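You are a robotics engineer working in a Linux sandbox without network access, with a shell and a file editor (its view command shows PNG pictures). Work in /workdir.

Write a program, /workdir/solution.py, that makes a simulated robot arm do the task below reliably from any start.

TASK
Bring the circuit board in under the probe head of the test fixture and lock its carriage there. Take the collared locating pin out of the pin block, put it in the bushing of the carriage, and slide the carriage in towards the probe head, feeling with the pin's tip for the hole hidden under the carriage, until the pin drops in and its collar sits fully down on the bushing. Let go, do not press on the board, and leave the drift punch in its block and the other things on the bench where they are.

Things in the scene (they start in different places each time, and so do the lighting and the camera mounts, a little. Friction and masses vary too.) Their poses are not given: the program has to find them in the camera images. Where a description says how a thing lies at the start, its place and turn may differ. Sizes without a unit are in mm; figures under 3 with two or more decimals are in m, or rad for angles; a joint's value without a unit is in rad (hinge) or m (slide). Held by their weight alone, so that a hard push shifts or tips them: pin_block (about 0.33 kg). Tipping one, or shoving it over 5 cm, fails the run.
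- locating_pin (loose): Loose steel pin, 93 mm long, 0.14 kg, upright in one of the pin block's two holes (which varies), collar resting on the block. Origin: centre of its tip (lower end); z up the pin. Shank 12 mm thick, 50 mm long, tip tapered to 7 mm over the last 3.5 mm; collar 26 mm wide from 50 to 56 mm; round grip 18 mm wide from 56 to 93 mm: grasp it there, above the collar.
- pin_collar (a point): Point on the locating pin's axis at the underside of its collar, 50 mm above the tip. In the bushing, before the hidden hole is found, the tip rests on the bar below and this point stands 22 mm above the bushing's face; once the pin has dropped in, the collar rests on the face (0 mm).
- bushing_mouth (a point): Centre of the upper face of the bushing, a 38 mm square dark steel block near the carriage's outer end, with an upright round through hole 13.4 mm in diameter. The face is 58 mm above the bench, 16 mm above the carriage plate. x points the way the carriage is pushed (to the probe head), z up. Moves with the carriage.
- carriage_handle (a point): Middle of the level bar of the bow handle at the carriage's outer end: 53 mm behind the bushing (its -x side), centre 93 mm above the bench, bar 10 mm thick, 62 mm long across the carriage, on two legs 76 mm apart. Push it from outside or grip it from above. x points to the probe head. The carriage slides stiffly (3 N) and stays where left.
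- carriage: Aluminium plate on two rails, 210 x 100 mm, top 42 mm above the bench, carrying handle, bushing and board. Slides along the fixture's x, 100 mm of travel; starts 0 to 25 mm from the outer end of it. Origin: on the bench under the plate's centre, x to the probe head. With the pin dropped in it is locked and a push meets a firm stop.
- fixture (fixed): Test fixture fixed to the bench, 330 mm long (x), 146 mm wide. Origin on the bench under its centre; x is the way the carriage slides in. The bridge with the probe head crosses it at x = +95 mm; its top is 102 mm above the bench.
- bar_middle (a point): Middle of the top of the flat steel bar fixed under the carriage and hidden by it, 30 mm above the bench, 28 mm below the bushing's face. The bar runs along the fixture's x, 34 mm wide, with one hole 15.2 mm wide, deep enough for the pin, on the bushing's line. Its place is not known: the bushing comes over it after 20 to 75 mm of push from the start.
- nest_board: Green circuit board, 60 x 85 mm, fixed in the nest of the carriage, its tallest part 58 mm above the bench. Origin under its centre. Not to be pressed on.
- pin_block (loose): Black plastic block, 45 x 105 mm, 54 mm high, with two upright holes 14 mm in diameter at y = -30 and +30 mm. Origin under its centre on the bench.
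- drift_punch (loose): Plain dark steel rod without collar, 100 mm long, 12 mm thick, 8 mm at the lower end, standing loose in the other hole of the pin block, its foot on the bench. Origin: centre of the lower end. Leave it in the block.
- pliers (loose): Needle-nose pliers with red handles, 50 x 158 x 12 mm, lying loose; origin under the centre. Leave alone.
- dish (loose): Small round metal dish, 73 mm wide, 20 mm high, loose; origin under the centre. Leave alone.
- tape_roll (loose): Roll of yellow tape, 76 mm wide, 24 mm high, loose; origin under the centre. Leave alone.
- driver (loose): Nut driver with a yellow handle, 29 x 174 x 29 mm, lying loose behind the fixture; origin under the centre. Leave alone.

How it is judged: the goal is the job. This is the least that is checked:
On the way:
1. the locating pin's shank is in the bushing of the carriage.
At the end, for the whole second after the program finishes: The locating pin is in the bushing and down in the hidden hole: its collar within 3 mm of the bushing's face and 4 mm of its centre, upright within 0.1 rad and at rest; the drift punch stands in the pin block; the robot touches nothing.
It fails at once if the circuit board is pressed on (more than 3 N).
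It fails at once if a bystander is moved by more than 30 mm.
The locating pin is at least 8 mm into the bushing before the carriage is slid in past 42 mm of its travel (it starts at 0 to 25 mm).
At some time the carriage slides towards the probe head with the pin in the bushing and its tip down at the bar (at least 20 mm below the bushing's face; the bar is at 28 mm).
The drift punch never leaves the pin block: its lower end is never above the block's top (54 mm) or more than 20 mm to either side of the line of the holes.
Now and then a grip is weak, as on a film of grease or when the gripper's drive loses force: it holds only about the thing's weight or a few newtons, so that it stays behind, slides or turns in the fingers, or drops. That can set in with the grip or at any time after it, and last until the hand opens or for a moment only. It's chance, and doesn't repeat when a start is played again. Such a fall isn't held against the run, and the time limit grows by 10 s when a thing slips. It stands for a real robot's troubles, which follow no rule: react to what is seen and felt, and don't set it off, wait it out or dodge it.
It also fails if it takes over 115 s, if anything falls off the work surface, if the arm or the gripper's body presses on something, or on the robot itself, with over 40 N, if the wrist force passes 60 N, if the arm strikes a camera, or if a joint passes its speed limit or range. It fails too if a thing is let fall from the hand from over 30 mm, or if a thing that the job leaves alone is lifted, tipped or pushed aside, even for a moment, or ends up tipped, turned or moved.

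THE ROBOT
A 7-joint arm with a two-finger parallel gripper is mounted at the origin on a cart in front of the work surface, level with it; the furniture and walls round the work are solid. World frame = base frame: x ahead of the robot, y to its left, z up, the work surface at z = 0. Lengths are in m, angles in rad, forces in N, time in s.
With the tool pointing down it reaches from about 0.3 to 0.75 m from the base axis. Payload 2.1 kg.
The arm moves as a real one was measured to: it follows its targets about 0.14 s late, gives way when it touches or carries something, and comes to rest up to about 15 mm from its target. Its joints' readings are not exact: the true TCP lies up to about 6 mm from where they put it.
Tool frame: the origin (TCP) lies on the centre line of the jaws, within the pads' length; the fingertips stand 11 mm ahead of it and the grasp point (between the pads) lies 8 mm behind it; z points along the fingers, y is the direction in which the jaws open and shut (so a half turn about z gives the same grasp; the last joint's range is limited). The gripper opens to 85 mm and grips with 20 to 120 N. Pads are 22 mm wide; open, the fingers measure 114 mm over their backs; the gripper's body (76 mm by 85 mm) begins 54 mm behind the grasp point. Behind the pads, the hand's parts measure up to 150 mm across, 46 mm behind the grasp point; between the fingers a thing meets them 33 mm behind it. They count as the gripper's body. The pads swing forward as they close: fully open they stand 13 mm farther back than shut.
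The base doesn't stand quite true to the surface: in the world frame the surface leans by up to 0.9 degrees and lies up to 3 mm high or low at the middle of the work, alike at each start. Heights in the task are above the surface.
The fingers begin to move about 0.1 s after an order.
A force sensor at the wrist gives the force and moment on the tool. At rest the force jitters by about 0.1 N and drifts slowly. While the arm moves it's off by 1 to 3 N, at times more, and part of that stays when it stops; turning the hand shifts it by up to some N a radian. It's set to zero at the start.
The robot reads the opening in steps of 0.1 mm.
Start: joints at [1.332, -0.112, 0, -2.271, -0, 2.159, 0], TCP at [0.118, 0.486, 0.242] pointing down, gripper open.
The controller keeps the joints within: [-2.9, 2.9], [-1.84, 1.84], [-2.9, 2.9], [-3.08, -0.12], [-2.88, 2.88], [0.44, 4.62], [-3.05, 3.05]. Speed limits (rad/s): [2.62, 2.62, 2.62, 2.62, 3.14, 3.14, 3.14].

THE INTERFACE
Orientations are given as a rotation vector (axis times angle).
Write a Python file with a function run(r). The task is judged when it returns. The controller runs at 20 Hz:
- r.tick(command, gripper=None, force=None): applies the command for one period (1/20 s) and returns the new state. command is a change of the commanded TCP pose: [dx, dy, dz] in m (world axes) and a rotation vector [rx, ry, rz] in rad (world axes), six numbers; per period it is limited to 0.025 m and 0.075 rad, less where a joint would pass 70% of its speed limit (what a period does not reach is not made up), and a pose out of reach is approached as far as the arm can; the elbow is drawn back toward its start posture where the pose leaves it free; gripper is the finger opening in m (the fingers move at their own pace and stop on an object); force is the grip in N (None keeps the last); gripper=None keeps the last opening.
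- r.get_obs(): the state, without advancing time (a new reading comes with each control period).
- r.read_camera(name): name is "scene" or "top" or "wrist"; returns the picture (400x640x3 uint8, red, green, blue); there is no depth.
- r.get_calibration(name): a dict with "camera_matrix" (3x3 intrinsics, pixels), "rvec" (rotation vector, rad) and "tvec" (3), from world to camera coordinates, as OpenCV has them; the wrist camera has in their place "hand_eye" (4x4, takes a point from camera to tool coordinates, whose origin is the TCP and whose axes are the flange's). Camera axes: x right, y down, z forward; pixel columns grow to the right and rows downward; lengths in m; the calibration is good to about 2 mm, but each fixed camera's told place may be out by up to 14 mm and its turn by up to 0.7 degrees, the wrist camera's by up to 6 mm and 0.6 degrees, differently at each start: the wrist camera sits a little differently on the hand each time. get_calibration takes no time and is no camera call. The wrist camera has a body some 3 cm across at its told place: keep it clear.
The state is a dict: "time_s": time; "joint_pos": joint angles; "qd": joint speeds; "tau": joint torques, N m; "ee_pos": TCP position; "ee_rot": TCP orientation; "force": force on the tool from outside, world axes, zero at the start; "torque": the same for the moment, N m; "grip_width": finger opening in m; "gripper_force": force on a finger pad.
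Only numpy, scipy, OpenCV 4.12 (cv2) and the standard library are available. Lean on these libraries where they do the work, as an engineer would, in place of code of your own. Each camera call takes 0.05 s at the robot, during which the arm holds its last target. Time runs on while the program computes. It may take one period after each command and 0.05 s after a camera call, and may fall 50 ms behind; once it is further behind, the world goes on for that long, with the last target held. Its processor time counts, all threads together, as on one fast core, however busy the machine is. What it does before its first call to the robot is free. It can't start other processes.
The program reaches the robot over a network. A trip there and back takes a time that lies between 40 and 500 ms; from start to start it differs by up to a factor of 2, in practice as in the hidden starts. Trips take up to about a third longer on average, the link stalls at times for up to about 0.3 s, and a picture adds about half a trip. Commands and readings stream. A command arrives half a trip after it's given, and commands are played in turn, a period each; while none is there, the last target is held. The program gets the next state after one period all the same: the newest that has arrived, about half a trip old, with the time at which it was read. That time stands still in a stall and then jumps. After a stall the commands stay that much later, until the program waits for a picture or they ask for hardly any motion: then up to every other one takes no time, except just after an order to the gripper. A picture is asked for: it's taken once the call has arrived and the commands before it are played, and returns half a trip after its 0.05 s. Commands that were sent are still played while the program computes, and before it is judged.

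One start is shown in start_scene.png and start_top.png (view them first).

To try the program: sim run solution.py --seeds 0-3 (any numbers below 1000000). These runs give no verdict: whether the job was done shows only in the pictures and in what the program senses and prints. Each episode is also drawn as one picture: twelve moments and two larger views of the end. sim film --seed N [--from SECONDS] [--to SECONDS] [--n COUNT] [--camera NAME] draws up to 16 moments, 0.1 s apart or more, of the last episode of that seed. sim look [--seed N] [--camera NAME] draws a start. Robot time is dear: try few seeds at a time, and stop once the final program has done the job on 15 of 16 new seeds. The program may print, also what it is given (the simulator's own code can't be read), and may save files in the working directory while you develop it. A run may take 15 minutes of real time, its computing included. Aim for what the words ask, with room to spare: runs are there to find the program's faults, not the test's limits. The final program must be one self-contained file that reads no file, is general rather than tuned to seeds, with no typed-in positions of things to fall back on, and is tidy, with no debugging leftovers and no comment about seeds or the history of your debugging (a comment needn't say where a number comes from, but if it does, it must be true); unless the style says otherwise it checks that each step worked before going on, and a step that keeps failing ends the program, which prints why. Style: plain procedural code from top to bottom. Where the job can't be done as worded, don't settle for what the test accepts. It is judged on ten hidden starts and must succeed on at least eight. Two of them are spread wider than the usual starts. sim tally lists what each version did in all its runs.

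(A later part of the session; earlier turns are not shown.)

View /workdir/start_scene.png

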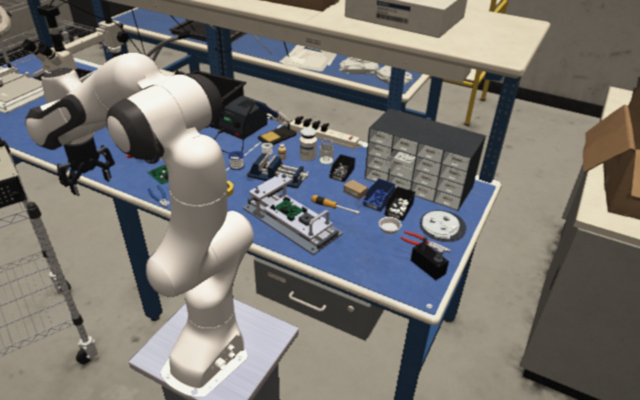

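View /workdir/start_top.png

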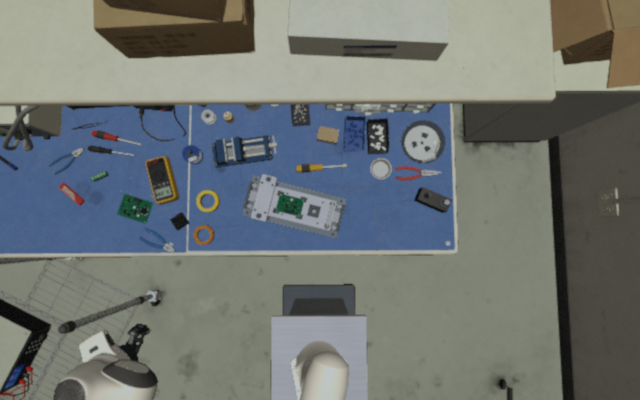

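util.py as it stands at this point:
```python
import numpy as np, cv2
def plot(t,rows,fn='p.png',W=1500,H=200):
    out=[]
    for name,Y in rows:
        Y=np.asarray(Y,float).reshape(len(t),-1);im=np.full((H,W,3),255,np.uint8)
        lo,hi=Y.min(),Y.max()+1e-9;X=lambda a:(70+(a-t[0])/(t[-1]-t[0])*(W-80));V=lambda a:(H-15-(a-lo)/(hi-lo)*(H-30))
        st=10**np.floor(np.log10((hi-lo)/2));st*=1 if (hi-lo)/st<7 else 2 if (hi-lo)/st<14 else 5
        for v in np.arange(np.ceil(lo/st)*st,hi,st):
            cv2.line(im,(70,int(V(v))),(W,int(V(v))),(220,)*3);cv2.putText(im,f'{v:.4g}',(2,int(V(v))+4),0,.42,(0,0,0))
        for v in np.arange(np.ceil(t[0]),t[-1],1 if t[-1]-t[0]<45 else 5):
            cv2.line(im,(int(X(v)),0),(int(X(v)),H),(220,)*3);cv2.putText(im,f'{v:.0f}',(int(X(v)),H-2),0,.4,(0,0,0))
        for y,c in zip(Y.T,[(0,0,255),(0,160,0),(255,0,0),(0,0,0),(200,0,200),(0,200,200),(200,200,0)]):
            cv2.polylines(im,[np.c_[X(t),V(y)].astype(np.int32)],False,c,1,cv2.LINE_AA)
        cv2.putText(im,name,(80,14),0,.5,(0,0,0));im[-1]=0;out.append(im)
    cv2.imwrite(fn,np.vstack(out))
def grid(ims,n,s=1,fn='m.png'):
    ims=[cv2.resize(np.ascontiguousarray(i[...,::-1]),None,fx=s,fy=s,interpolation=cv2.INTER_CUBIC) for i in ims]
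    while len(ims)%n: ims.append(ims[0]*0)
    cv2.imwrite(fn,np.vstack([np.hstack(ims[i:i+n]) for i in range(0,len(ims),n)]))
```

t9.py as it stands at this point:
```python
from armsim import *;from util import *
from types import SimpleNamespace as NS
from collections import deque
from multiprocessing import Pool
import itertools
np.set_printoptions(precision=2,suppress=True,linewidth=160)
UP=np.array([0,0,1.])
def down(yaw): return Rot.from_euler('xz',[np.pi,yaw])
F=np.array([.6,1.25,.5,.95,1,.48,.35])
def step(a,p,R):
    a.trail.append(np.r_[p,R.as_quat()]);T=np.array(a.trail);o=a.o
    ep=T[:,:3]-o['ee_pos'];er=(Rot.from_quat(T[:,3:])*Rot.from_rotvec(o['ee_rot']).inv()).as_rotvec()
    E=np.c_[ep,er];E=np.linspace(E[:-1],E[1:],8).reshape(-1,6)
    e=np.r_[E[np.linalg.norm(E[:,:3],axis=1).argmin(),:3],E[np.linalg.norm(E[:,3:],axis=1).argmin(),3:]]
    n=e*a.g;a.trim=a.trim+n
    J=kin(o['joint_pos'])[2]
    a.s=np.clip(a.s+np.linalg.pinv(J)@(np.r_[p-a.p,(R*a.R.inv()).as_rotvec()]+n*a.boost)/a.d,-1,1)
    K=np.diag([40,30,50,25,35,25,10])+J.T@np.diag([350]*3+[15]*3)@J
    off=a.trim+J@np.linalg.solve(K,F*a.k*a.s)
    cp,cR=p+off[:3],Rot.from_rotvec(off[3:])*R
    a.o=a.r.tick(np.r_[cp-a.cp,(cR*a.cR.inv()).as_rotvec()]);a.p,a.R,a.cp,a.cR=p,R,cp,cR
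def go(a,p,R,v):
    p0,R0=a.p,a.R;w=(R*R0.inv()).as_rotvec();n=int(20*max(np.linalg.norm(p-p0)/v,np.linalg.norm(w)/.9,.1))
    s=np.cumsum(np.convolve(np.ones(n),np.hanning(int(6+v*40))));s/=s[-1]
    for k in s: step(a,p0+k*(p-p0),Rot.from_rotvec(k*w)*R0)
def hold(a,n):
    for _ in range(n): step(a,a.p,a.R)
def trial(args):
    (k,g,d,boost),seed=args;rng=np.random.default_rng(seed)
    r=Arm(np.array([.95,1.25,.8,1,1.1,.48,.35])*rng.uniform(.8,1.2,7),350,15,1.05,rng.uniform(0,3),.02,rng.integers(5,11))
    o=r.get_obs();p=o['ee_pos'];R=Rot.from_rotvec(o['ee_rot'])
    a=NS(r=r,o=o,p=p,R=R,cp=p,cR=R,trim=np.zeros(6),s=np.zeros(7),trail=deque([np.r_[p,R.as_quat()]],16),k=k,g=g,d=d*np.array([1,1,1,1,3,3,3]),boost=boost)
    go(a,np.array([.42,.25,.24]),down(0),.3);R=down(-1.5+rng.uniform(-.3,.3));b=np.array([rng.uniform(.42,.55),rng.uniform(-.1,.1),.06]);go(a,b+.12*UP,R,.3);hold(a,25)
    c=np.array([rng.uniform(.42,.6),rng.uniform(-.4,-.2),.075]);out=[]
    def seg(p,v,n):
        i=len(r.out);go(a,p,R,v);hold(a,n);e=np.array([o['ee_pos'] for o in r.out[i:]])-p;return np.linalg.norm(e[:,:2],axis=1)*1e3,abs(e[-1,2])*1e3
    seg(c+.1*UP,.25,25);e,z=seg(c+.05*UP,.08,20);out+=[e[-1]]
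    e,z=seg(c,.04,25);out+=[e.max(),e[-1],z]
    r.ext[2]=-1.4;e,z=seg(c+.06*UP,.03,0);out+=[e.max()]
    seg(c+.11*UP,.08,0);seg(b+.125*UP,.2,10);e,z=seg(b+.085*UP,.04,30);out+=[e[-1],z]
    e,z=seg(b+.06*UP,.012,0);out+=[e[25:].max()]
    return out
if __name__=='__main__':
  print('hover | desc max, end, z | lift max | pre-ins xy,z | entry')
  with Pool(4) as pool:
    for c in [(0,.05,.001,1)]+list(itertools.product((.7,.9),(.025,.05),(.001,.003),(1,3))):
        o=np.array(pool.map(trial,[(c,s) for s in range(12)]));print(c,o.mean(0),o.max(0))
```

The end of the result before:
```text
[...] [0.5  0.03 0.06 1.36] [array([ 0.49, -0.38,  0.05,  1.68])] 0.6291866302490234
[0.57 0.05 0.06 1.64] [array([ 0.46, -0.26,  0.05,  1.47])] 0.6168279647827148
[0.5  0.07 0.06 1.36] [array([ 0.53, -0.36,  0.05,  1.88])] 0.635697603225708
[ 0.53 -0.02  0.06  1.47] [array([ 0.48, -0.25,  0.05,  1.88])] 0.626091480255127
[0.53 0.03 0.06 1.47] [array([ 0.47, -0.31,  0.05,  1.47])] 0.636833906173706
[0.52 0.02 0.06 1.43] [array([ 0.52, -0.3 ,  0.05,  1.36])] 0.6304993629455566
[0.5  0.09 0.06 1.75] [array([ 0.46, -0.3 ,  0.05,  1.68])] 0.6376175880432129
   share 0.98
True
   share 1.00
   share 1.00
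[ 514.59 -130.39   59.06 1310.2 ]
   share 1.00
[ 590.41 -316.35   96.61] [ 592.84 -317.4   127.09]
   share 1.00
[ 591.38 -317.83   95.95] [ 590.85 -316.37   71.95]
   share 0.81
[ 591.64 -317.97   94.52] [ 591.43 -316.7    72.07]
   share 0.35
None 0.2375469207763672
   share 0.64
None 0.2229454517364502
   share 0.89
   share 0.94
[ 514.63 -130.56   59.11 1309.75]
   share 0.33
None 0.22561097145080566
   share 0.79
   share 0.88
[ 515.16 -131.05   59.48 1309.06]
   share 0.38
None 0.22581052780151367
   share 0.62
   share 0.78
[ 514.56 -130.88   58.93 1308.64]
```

```bash
cd /workdir; cat solution.py devtail.py > dev.py; sim run dev.py --seeds 1-2
```

```text
seed 1: ran (107.83 s, 1.62 s of it while the program computed)
  peaks (forces smoothed over 0.04 s; joint_speed as a share of its limit): {'wrist_N': 13.77, 'joint_speed': 0.22}
  printed:
    tag 2a6e6
      0.0 spot_bushing [ 481.63   75.29   58.   1815.14] 
      0.0 spot_blocks [ 604.  -178.    54.  1570.8] 
      6.6 calibrate_wrist True c0.88 s0.98
      6.6 measure_bushing [ 492.03   57.79   60.31 1827.64] c0.98 s1.00
      9.7 measure_pin_top [ 618.24 -223.14   96.59] c0.95 s1.00
     13.8 measure_pin_top [ 618.49 -224.58   94.85] c0.95 s1.00
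     16.5 guarded_move False dF [-0.53 -0.8  -0.57] [0.41 0.44 0.55] err [-0.26  2.1  -0.35] w 50.0 g 0
     21.7 guarded_move False dF [-0.3  -0.43 -3.84] [0.65 0.77 0.04] err [-0.96 -2.49 -3.08] w 15.9 g 78
     21.7 measure_pin_top None c0.76 s0.58
    retry 24.2333
     26.7 measure_pin_top [ 617.28 -227.31   96.86] c0.96 s1.00
     30.0 measure_pin_top [ 618.43 -227.3    96.66] c0.95 s1.00
     32.8 guarded_move False dF [-0.74 -0.54 -0.25] [0.2  0.31 0.99] err [-0.83  0.41 -0.95] w 50.0 g 0
     36.7 guarded_move False dF [-0.45 -0.6  -0.01] [0.67 0.52 0.9 ] err [ 0.94 -0.24  0.12] w 17.6 g 3
     36.7 measure_pin_top [ 617.77 -227.42   94.53] c0.95 s0.81
    retry 39.6333
     42.2 measure_pin_top [ 617.13 -226.75   96.86] c0.96 s1.00
     45.4 measure_pin_top [ 618.4  -227.11   95.39] c0.94 s1.00
     48.1 guarded_move False dF [-0.74 -0.54 -0.36] [0.74 1.12 0.57] err [-0.66  0.79 -0.78] w 50.0 g 0
     51.9 guarded_move False dF [-0.58 -0.74 -3.51] [0.35 0.73 0.22] err [ 0.52 -0.7  -1.83] w 15.9 g 78
     51.9 measure_pin_top None c0.74 s0.58
    retry 54.3
     57.0 measure_pin_top [ 618.3  -226.74   96.59] c0.95 s1.00
     60.3 measure_pin_top [ 620.07 -227.26   96.34] c0.96 s1.00
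     63.0 guarded_move False dF [-0.43 -0.45 -0.6 ] [0.86 1.32 0.57] err [-0.26  0.85 -1.14] w 50.0 g 0
     67.4 guarded_move False dF [-0.47 -0.71 -0.43] [0.56 0.64 0.39] err [ 0.25 -0.72 -1.49] w 17.0 g 33
     67.4 measure_pin_top [ 619.22 -227.77  117.27] c0.71 s0.67
     73.8 measure_bushing [ 491.86   59.02   60.17 1830.98] c0.98 s1.00
     73.8 measure_held_pin [  0.54   0.45 -17.02] [   7.27   -0.16 -999.97] c0.95 s0.89
     82.6 guarded_move False dF [-0.67 -0.64 -0.16] [1.2  0.57 4.12] err [-0.74  1.86  0.12] w 17.0 g 33
     88.1 guarded_move False dF [-1.23 -0.73 -1.05] [0.36 1.49 0.84] err [-0.1   2.11 -2.09] w 20.0 g 0
     96.1 guarded_move True dF [ -0.6  -12.87  -1.19] [6.19 0.21 1.6 ] err [ 13.69 -45.7    0.97] w 20.0 g 4
    100.3 measure_bushing [ 478.35  108.74   60.61 1830.79] c0.91 s0.94
    104.8 guarded_move True dF [-1.82 -1.27 -0.61] [0.83 0.52 8.31] err [ 2.1   0.23 13.87] w 0.0 g 4
    The collar stands 1.9 mm above the bushing.
    The carriage is locked.
seed 2: ran (91.58 s, 1.58 s of it while the program computed)
  peaks (forces smoothed over 0.04 s; joint_speed as a share of its limit): {'wrist_N': 14.38, 'joint_speed': 0.25}
  printed:
    tag a7e84
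      0.0 spot_bushing [ 484.03   26.37   58.   1326.45] 
      0.0 spot_blocks [ 464.   -394.     54.   1675.52] 
      7.3 calibrate_wrist True c0.93 s1.00
      7.3 measure_bushing [ 472.04   21.63   60.25 1349.23] c0.99 s1.00
     11.1 measure_pin_top [ 456.47 -373.26   99.3 ] c0.99 s1.00
     15.3 measure_pin_top [ 455.48 -371.06   99.11] c0.99 s1.00
     18.1 guarded_move False dF [-0.53 -0.48 -0.81] [0.66 0.82 0.2 ] err [0.62 1.35 0.16] w 50.0 g 0
     23.3 guarded_move False dF [-0.43 -0.55 -0.09] [0.93 0.77 1.81] err [ 0.81 -0.74 -3.66] w 15.7 g 78
     23.3 measure_pin_top [ 456.64 -373.68  118.73] c0.96 s0.78
    retry 27.1083
     29.5 measure_pin_top [ 455.44 -370.65   97.24] c0.99 s1.00
     32.1 measure_pin_top [ 454.34 -371.03   97.27] c0.99 s0.92
     35.0 guarded_move False dF [-0.84 -0.86 -0.83] [0.88 0.57 0.52] err [-1.53 -1.54 -2.5 ] w 50.0 g 0
     40.3 guarded_move False dF [-0.88 -0.44 -0.58] [0.41 0.59 0.47] err [ 0.74 -0.57 -2.52] w 15.8 g 78
     40.3 measure_pin_top [ 453.84 -371.46  117.64] c0.96 s0.78
     46.8 measure_bushing [ 472.29   25.06   59.87 1358.6 ] c0.99 s1.00
     46.8 measure_held_pin [  1.63   0.48 -16.03] [  12.21    0.49 -999.93] c0.95 s0.81
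     55.2 guarded_move True dF [-2.58 -1.17 -0.52] [ 0.36  0.29 11.8 ] err [ 3.55 -0.39 24.81] w 15.8 g 80
    The pin did not enter the bushing.
     57.8 measure_bushing [ 471.35   22.37   60.15 1353.88] c0.99 s1.00
     57.8 measure_held_pin [  1.57   0.48 -16.13] [  11.75    0.6  -999.93] c0.94 s0.85
     66.5 guarded_move False dF [-0.36 -1.91 -0.17] [0.64 0.31 1.06] err [ 0.09 -1.6   1.22] w 15.8 g 78
     72.0 guarded_move False dF [-0.98 -0.17 -0.64] [0.78 1.63 0.54] err [-2.42 -1.88 -0.4 ] w 20.0 g 0
     80.2 guarded_move True dF [ -3.32 -14.12   0.  ] [0.31 0.04 2.31] err [ -9.64 -44.71   1.04] w 20.0 g 5
     84.1 measure_bushing [ 484.36   73.95   60.51 1351.35] c0.86 s0.95
     88.5 guarded_move True dF [-2.51 -1.55 -0.28] [0.64 0.57 9.47] err [ 1.3   0.54 13.68] w 0.0 g 5
    The collar stands 1.7 mm above the bushing.
    The carriage is locked.
seed 1 drawn, picture: /workdir/pics/film_7_1.png
seed 2 drawn, picture: /workdir/pics/film_7_2.png
2 run
```

```bash
cd /workdir; cat > show.py <<'E'
from util import *;import pickle,sys
from scipy.spatial.transform import Rotation as Rot
L,P=pickle.load(open(f'd/r_{sys.argv[1]}.pkl','rb'));a,b=map(float,sys.argv[2:4])
ims=[]
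for p in P:
    if p[2] and a<=p[2]['time_s']<=b:
        i=p[0][100:400,150:430].copy();cv2.putText(i,'%.1f'%p[2]['time_s'],(4,14),0,.5,(255,255,0));ims.append(i)
if ims: grid(ims,4,1.6)
L=[l for l in L if a<=l['time_s']<=b]
g=lambda k:np.array([l[k] for l in L]);q=g('joint_pos')
plot(g('time_s'),[('cmd-goal',np.clip((g('cp')-g('goal'))*1e3,-25,25)),('tilt',np.clip(np.degrees((Rot.from_rotvec(g('ee_rot')).as_matrix()[:,:2,2])),-3,3)),('pos-goal',np.clip((g('ee_pos')-g('goal'))*1e3,-6,6)),('z',g('ee_pos')[:,2]*1e3),('F',g('force')),('dq1357',np.clip(np.gradient(q[:,::2],axis=0)*1e3,-1.5,1.5)),('w',np.c_[g('grip_width')*1e3,g('gripper_force')])],W=1800)
E
python3 show.py a7e84 10 68
```

View /workdir/m.png

View /workdir/p.png

View /workdir/pics/film_7_2.png

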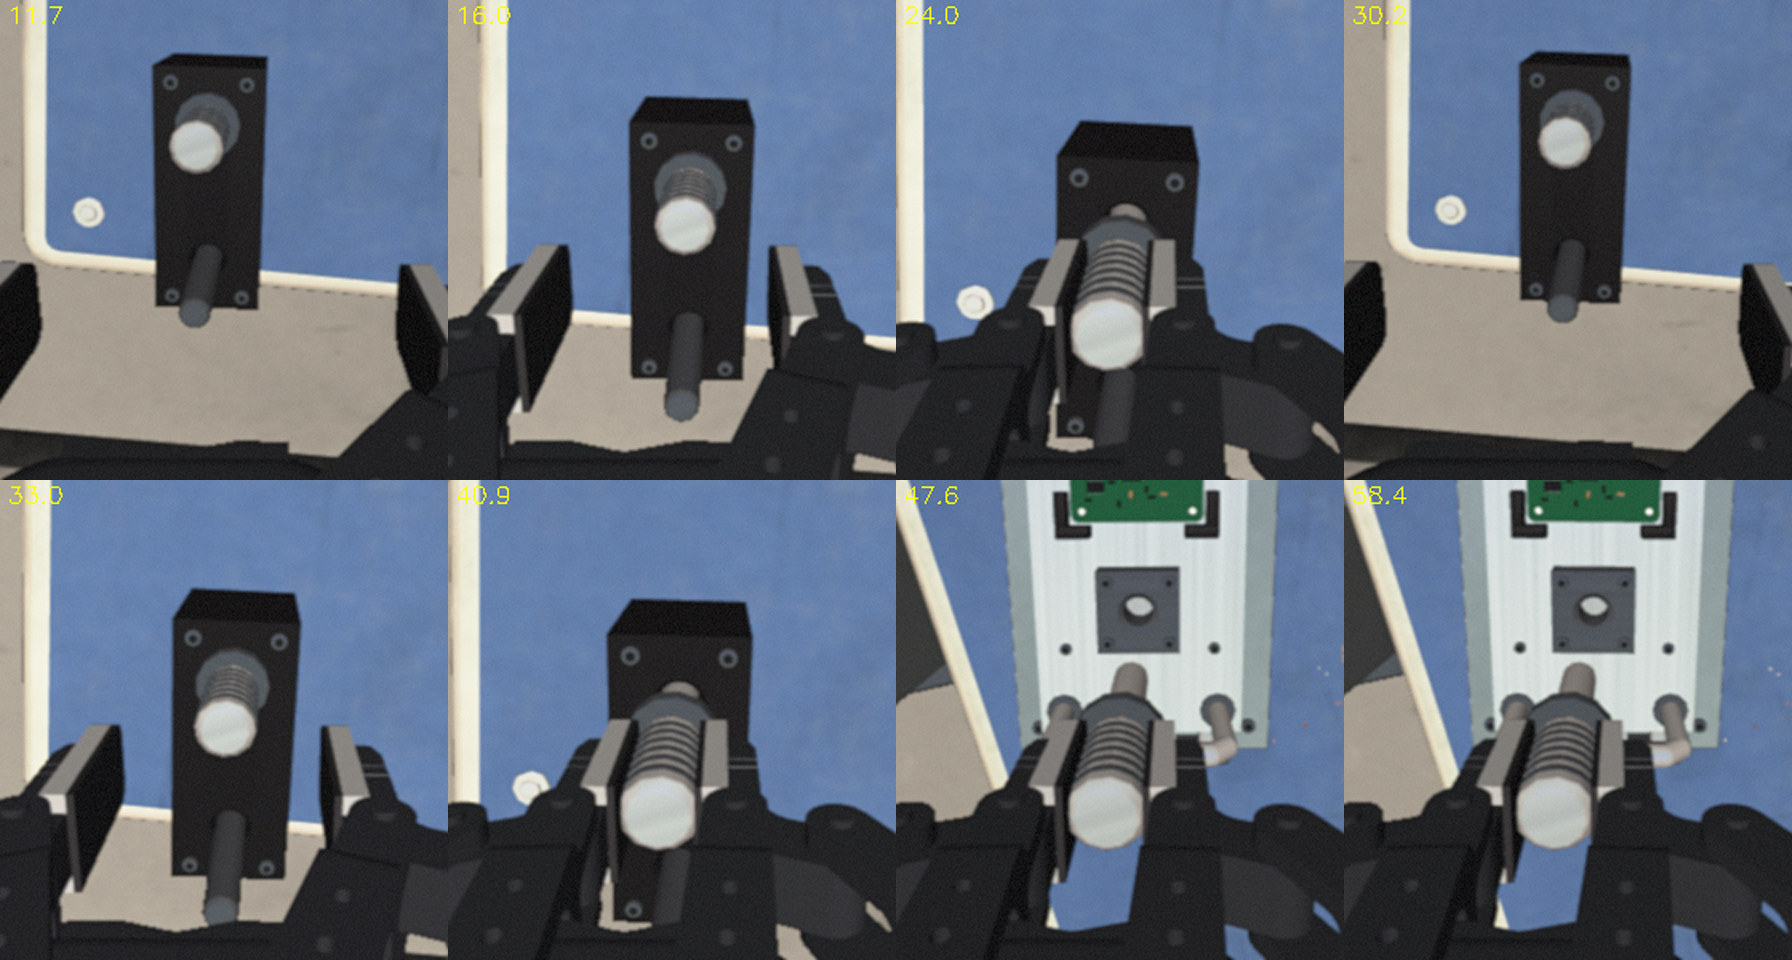

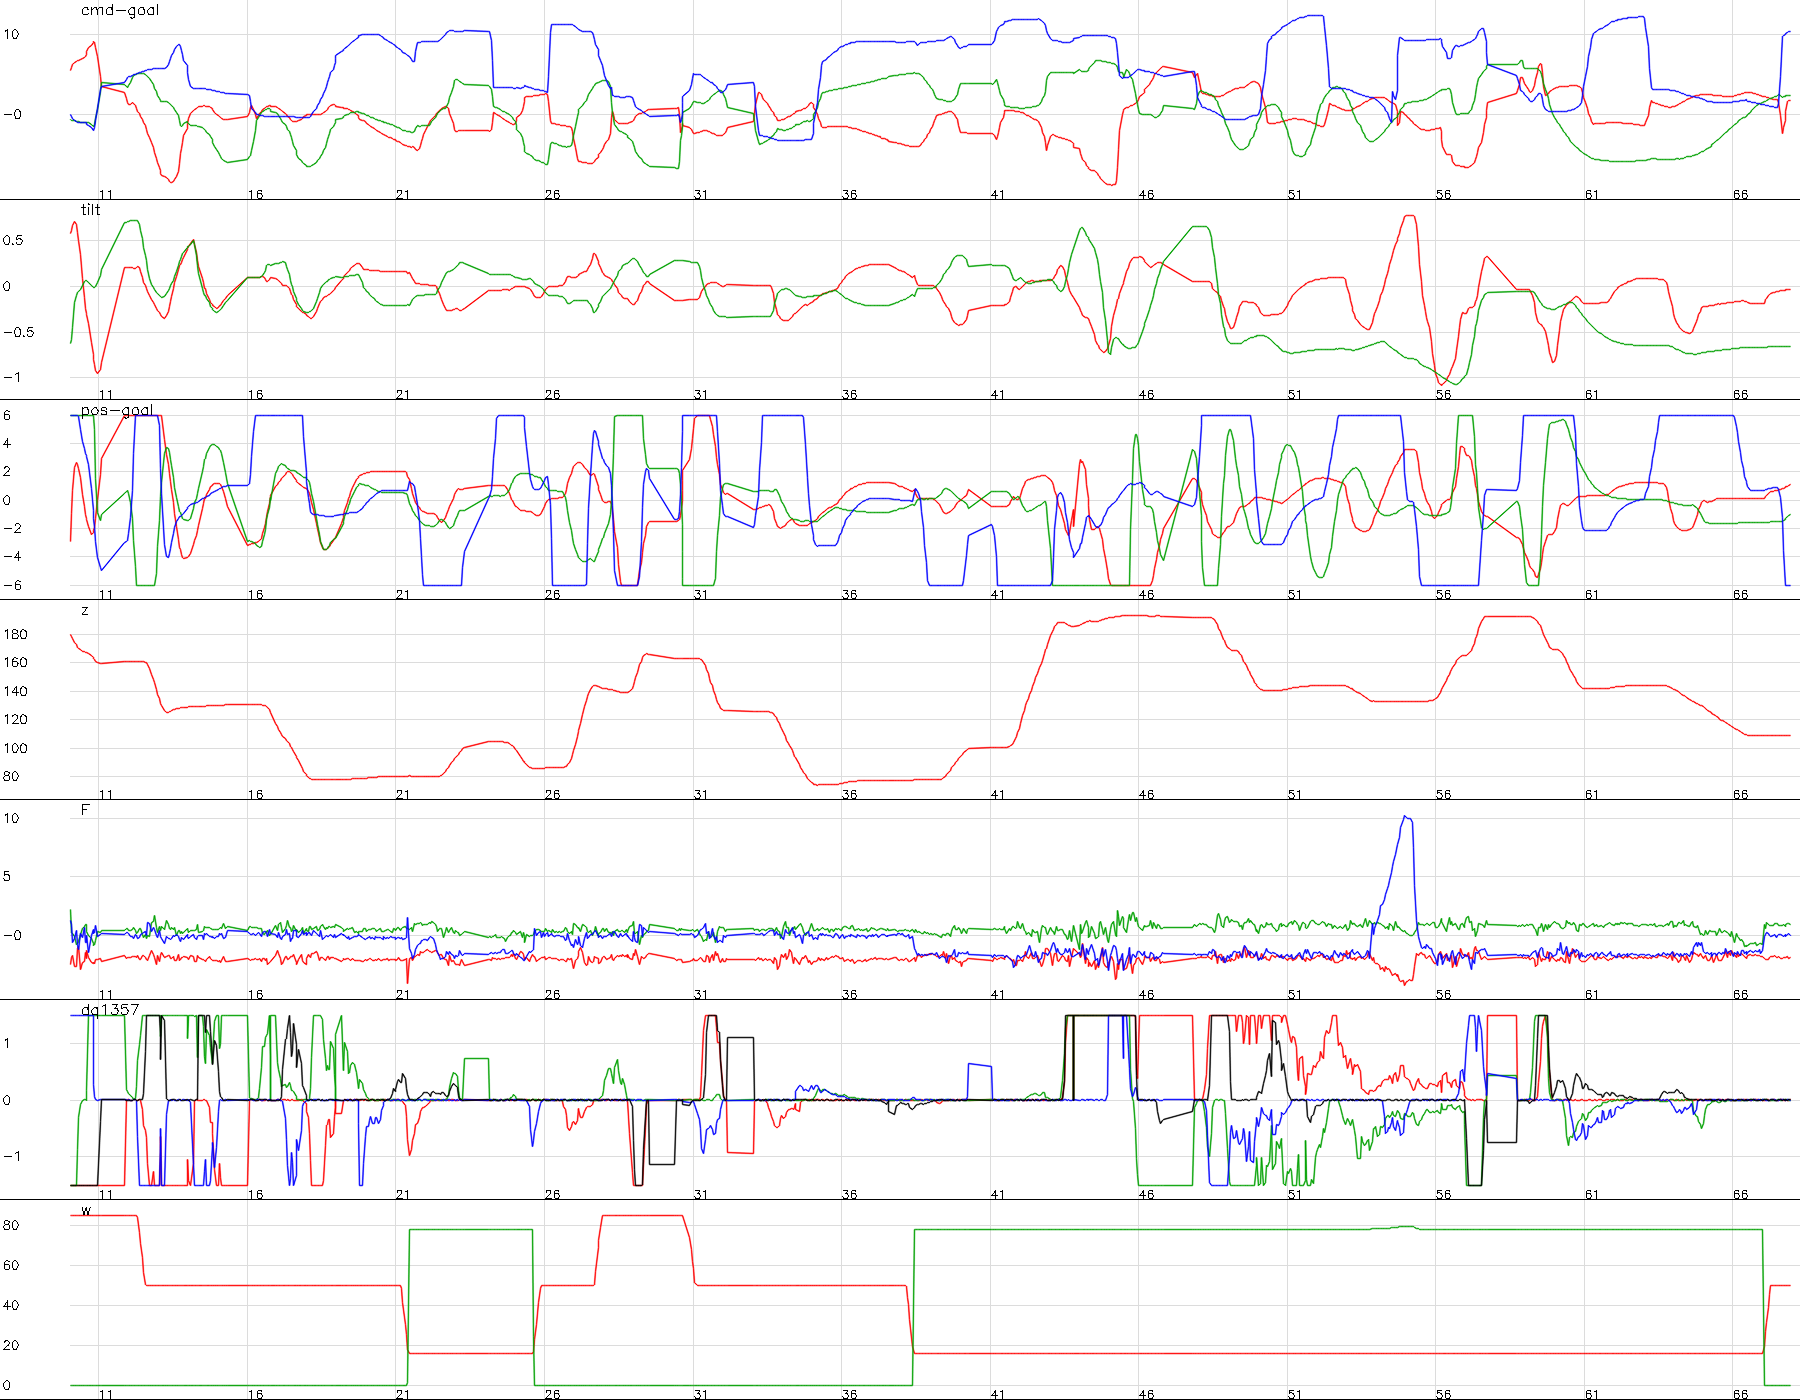

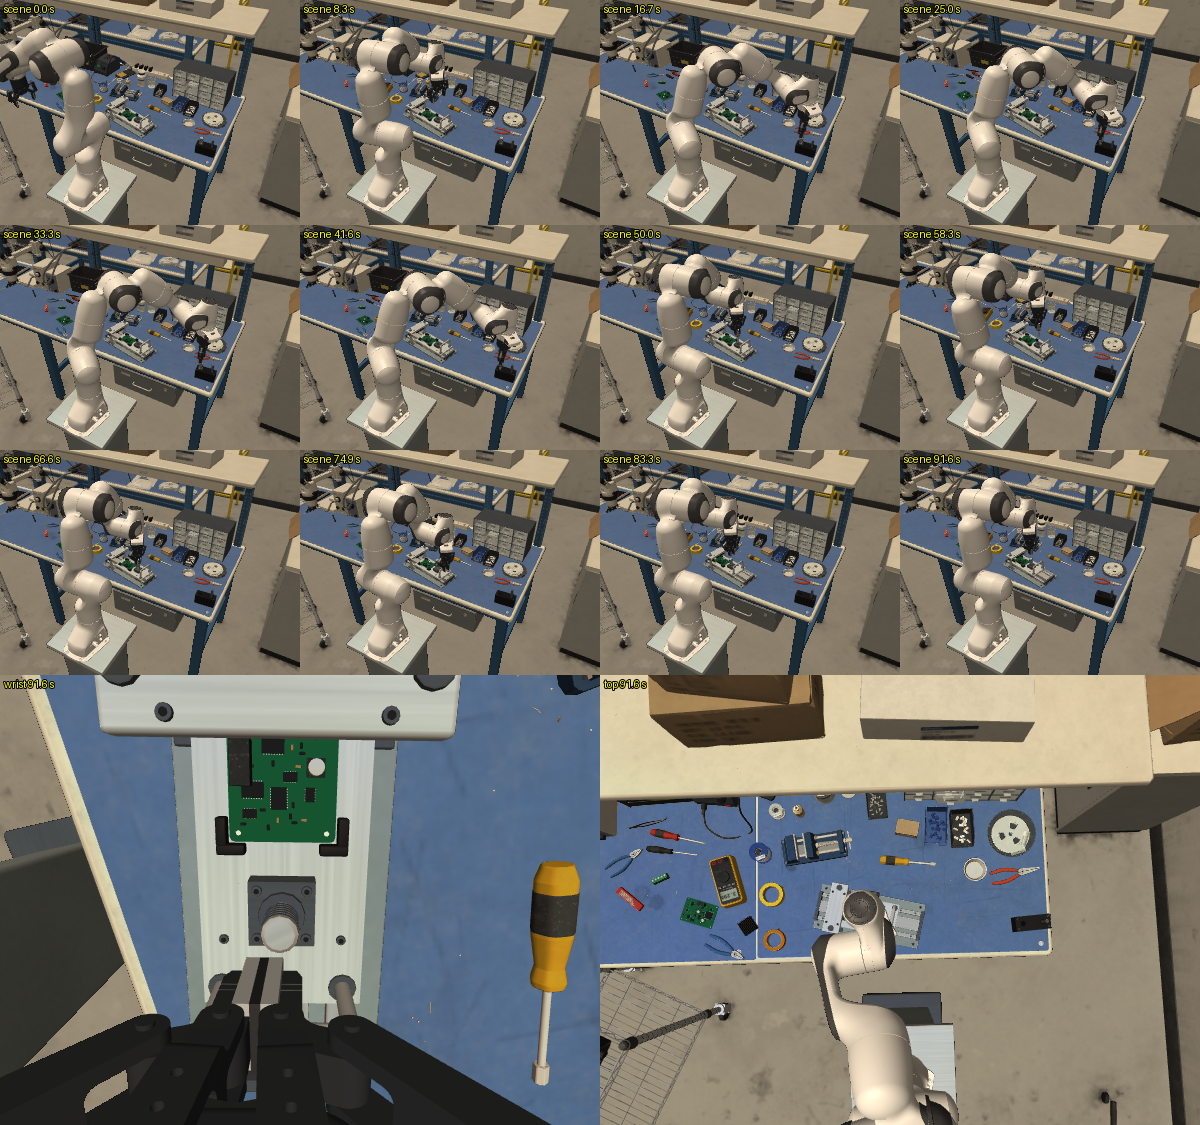

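```bash
cd /workdir; sed -i 's/(Q0-s.qd)/((Q0-s.qd)*np.eye(7)[2]*2.5)/' armsim.py
python3 - <<'E'
s=open('t9.py').read()
s=s.replace("a.s=np.clip(a.s+np.linalg.pinv(J)@(np.r_[p-a.p,(R*a.R.inv()).as_rotvec()]+n*a.boost)/a.d,-1,1)",
"Ji=np.linalg.pinv(J);dq=o['joint_pos']-a.q;a.q=o['joint_pos'];a.s=np.clip(a.s+(Ji@(np.r_[p-a.p,(R*a.R.inv()).as_rotvec()]+n*a.boost)+a.nul*(dq-Ji@J@dq))/a.d,-1,1)")
s=s.replace("(k,g,d,boost),seed","(k,g,d,boost,nul,f13,win),seed").replace("boost=boost)","boost=boost,nul=nul,q=o['joint_pos'])").replace("k=k,","k=k*np.array([f13,1,f13,1,1,1,1]),").replace("]],16)","]],win)").replace("[1,1,1,1,3,3,3]","[1]*7").replace("integers(5,11)","integers(6,13)")
s=s.replace("[(0,.05,.001,1)]+list(itertools.product((.7,.9),(.025,.05),(.001,.003),(1,3)))","[(.8,.05,.002,2,0,1,15)]+list(itertools.product((.8,),(.035,.05),(.002,),(1,2),(0,1),(0,.5,1),(18,)))").replace("range(12)","range(16)")
open('t9.py','w').write(s)
E
OMP_NUM_THREADS=1 python3 t9.py; python3 show.py 2a6e6 9 105
```

View /workdir/m.png

```text
hover | desc max, end, z | lift max | pre-ins xy,z | entry
(0.8, 0.05, 0.002, 2, 0, 1, 15) [1.02 1.51 0.68 0.51 1.55 1.24 0.52 1.6 ] [2.32 2.58 1.87 1.31 2.94 2.87 1.66 3.57]
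(0.8, 0.035, 0.002, 1, 0, 0, 18) [0.85 1.06 0.64 0.42 1.37 0.63 0.73 0.52] [2.4  2.3  1.72 0.97 1.88 1.5  1.47 1.28]
(0.8, 0.035, 0.002, 1, 0, 0.5, 18) [0.88 1.03 0.61 0.41 1.4  0.69 0.71 0.54] [2.41 2.32 1.61 0.96 1.78 1.61 1.39 1.38]
(0.8, 0.035, 0.002, 1, 0, 1, 18) [0.89 1.12 0.63 0.42 1.41 0.71 0.67 0.59] [2.42 2.33 1.55 0.91 1.83 1.6  1.35 1.48]
(0.8, 0.035, 0.002, 1, 1, 0, 18) [0.7  0.86 0.51 0.43 1.36 0.65 0.72 0.5 ] [2.33 2.23 1.58 0.95 1.77 1.53 1.44 1.24]
(0.8, 0.035, 0.002, 1, 1, 0.5, 18) [0.68 0.84 0.51 0.42 1.36 0.66 0.71 0.52] [2.35 2.25 1.58 0.95 1.77 1.61 1.4  1.4 ]
(0.8, 0.035, 0.002, 1, 1, 1, 18) [0.66 0.83 0.52 0.43 1.36 0.64 0.65 0.54] [2.36 2.26 1.58 0.95 1.76 1.62 1.35 1.53]
(0.8, 0.035, 0.002, 2, 0, 0, 18) [0.79 1.03 0.59 0.38 1.3  0.57 0.63 0.48] [2.38 2.3  1.63 1.05 1.83 1.44 1.42 1.41]
(0.8, 0.035, 0.002, 2, 0, 0.5, 18) [0.83 1.06 0.64 0.34 1.28 0.64 0.65 0.51] [2.37 2.29 1.7  0.82 1.86 1.56 1.48 1.55]
(0.8, 0.035, 0.002, 2, 0, 1, 18) [0.83 1.02 0.58 0.31 1.27 0.64 0.67 0.66] [2.37 2.29 1.56 0.9  1.71 1.52 1.51 1.74]
(0.8, 0.035, 0.002, 2, 1, 0, 18) [0.75 0.89 0.45 0.42 1.26 0.59 0.62 0.48] [2.39 2.31 1.65 1.28 1.79 1.39 1.4  1.38]
(0.8, 0.035, 0.002, 2, 1, 0.5, 18) [0.75 0.89 0.44 0.42 1.24 0.58 0.62 0.48] [2.39 2.31 1.64 1.29 1.77 1.53 1.44 1.51]
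(0.8, 0.035, 0.002, 2, 1, 1, 18) [0.75 0.88 0.44 0.41 1.23 0.58 0.64 0.49] [2.41 2.32 1.64 1.26 1.78 1.52 1.47 1.61]
(0.8, 0.05, 0.002, 1, 0, 0, 18) [0.74 1.16 0.51 0.49 1.37 0.42 0.62 0.67] [1.43 2.48 1.14 1.16 1.95 0.9  1.5  1.87]
(0.8, 0.05, 0.002, 1, 0, 0.5, 18) [0.82 1.27 0.51 0.52 1.39 0.47 0.56 0.64] [1.48 2.5  1.08 1.16 1.88 0.97 1.38 1.94]
(0.8, 0.05, 0.002, 1, 0, 1, 18) [0.92 1.24 0.46 0.53 1.39 0.53 0.56 0.69] [1.83 2.51 0.96 1.17 1.97 1.07 1.37 2.06]
(0.8, 0.05, 0.002, 1, 1, 0, 18) [0.63 0.97 0.42 0.49 1.32 0.38 0.61 0.65] [1.41 2.44 1.16 1.13 2.04 0.9  1.41 1.92]
(0.8, 0.05, 0.002, 1, 1, 0.5, 18) [0.62 0.97 0.4  0.5  1.31 0.38 0.64 0.64] [1.42 2.45 1.   1.14 2.01 1.   1.44 1.98]
(0.8, 0.05, 0.002, 1, 1, 1, 18) [0.6  0.97 0.38 0.5  1.3  0.39 0.65 0.58] [1.38 2.45 0.9  1.14 1.97 1.08 1.47 2.  ]
(0.8, 0.05, 0.002, 2, 0, 0, 18) [0.67 1.13 0.53 0.49 1.32 0.4  0.5  0.6 ] [1.26 2.6  1.22 1.05 1.92 0.93 1.56 1.88]
(0.8, 0.05, 0.002, 2, 0, 0.5, 18) [0.78 1.23 0.63 0.46 1.41 0.47 0.6  0.68] [1.12 2.63 1.88 1.03 2.67 1.14 1.52 2.06]
(0.8, 0.05, 0.002, 2, 0, 1, 18) [1.   1.54 0.73 0.43 1.62 1.28 0.61 1.68] [2.23 2.63 2.22 1.05 2.94 2.78 1.53 3.58]
(0.8, 0.05, 0.002, 2, 1, 0, 18) [0.59 0.98 0.41 0.51 1.26 0.38 0.55 0.58] [1.2  2.5  1.21 1.06 1.96 0.9  1.65 1.95]
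(0.8, 0.05, 0.002, 2, 1, 0.5, 18) [0.58 0.97 0.4  0.5  1.27 0.44 0.59 0.64] [1.11 2.52 1.21 1.05 1.96 1.17 1.63 2.02]
(0.8, 0.05, 0.002, 2, 1, 1, 18) [0.58 0.96 0.38 0.47 1.26 0.35 0.65 0.6 ] [1.08 2.5  1.21 1.05 1.96 0.81 1.58 2.09]
```

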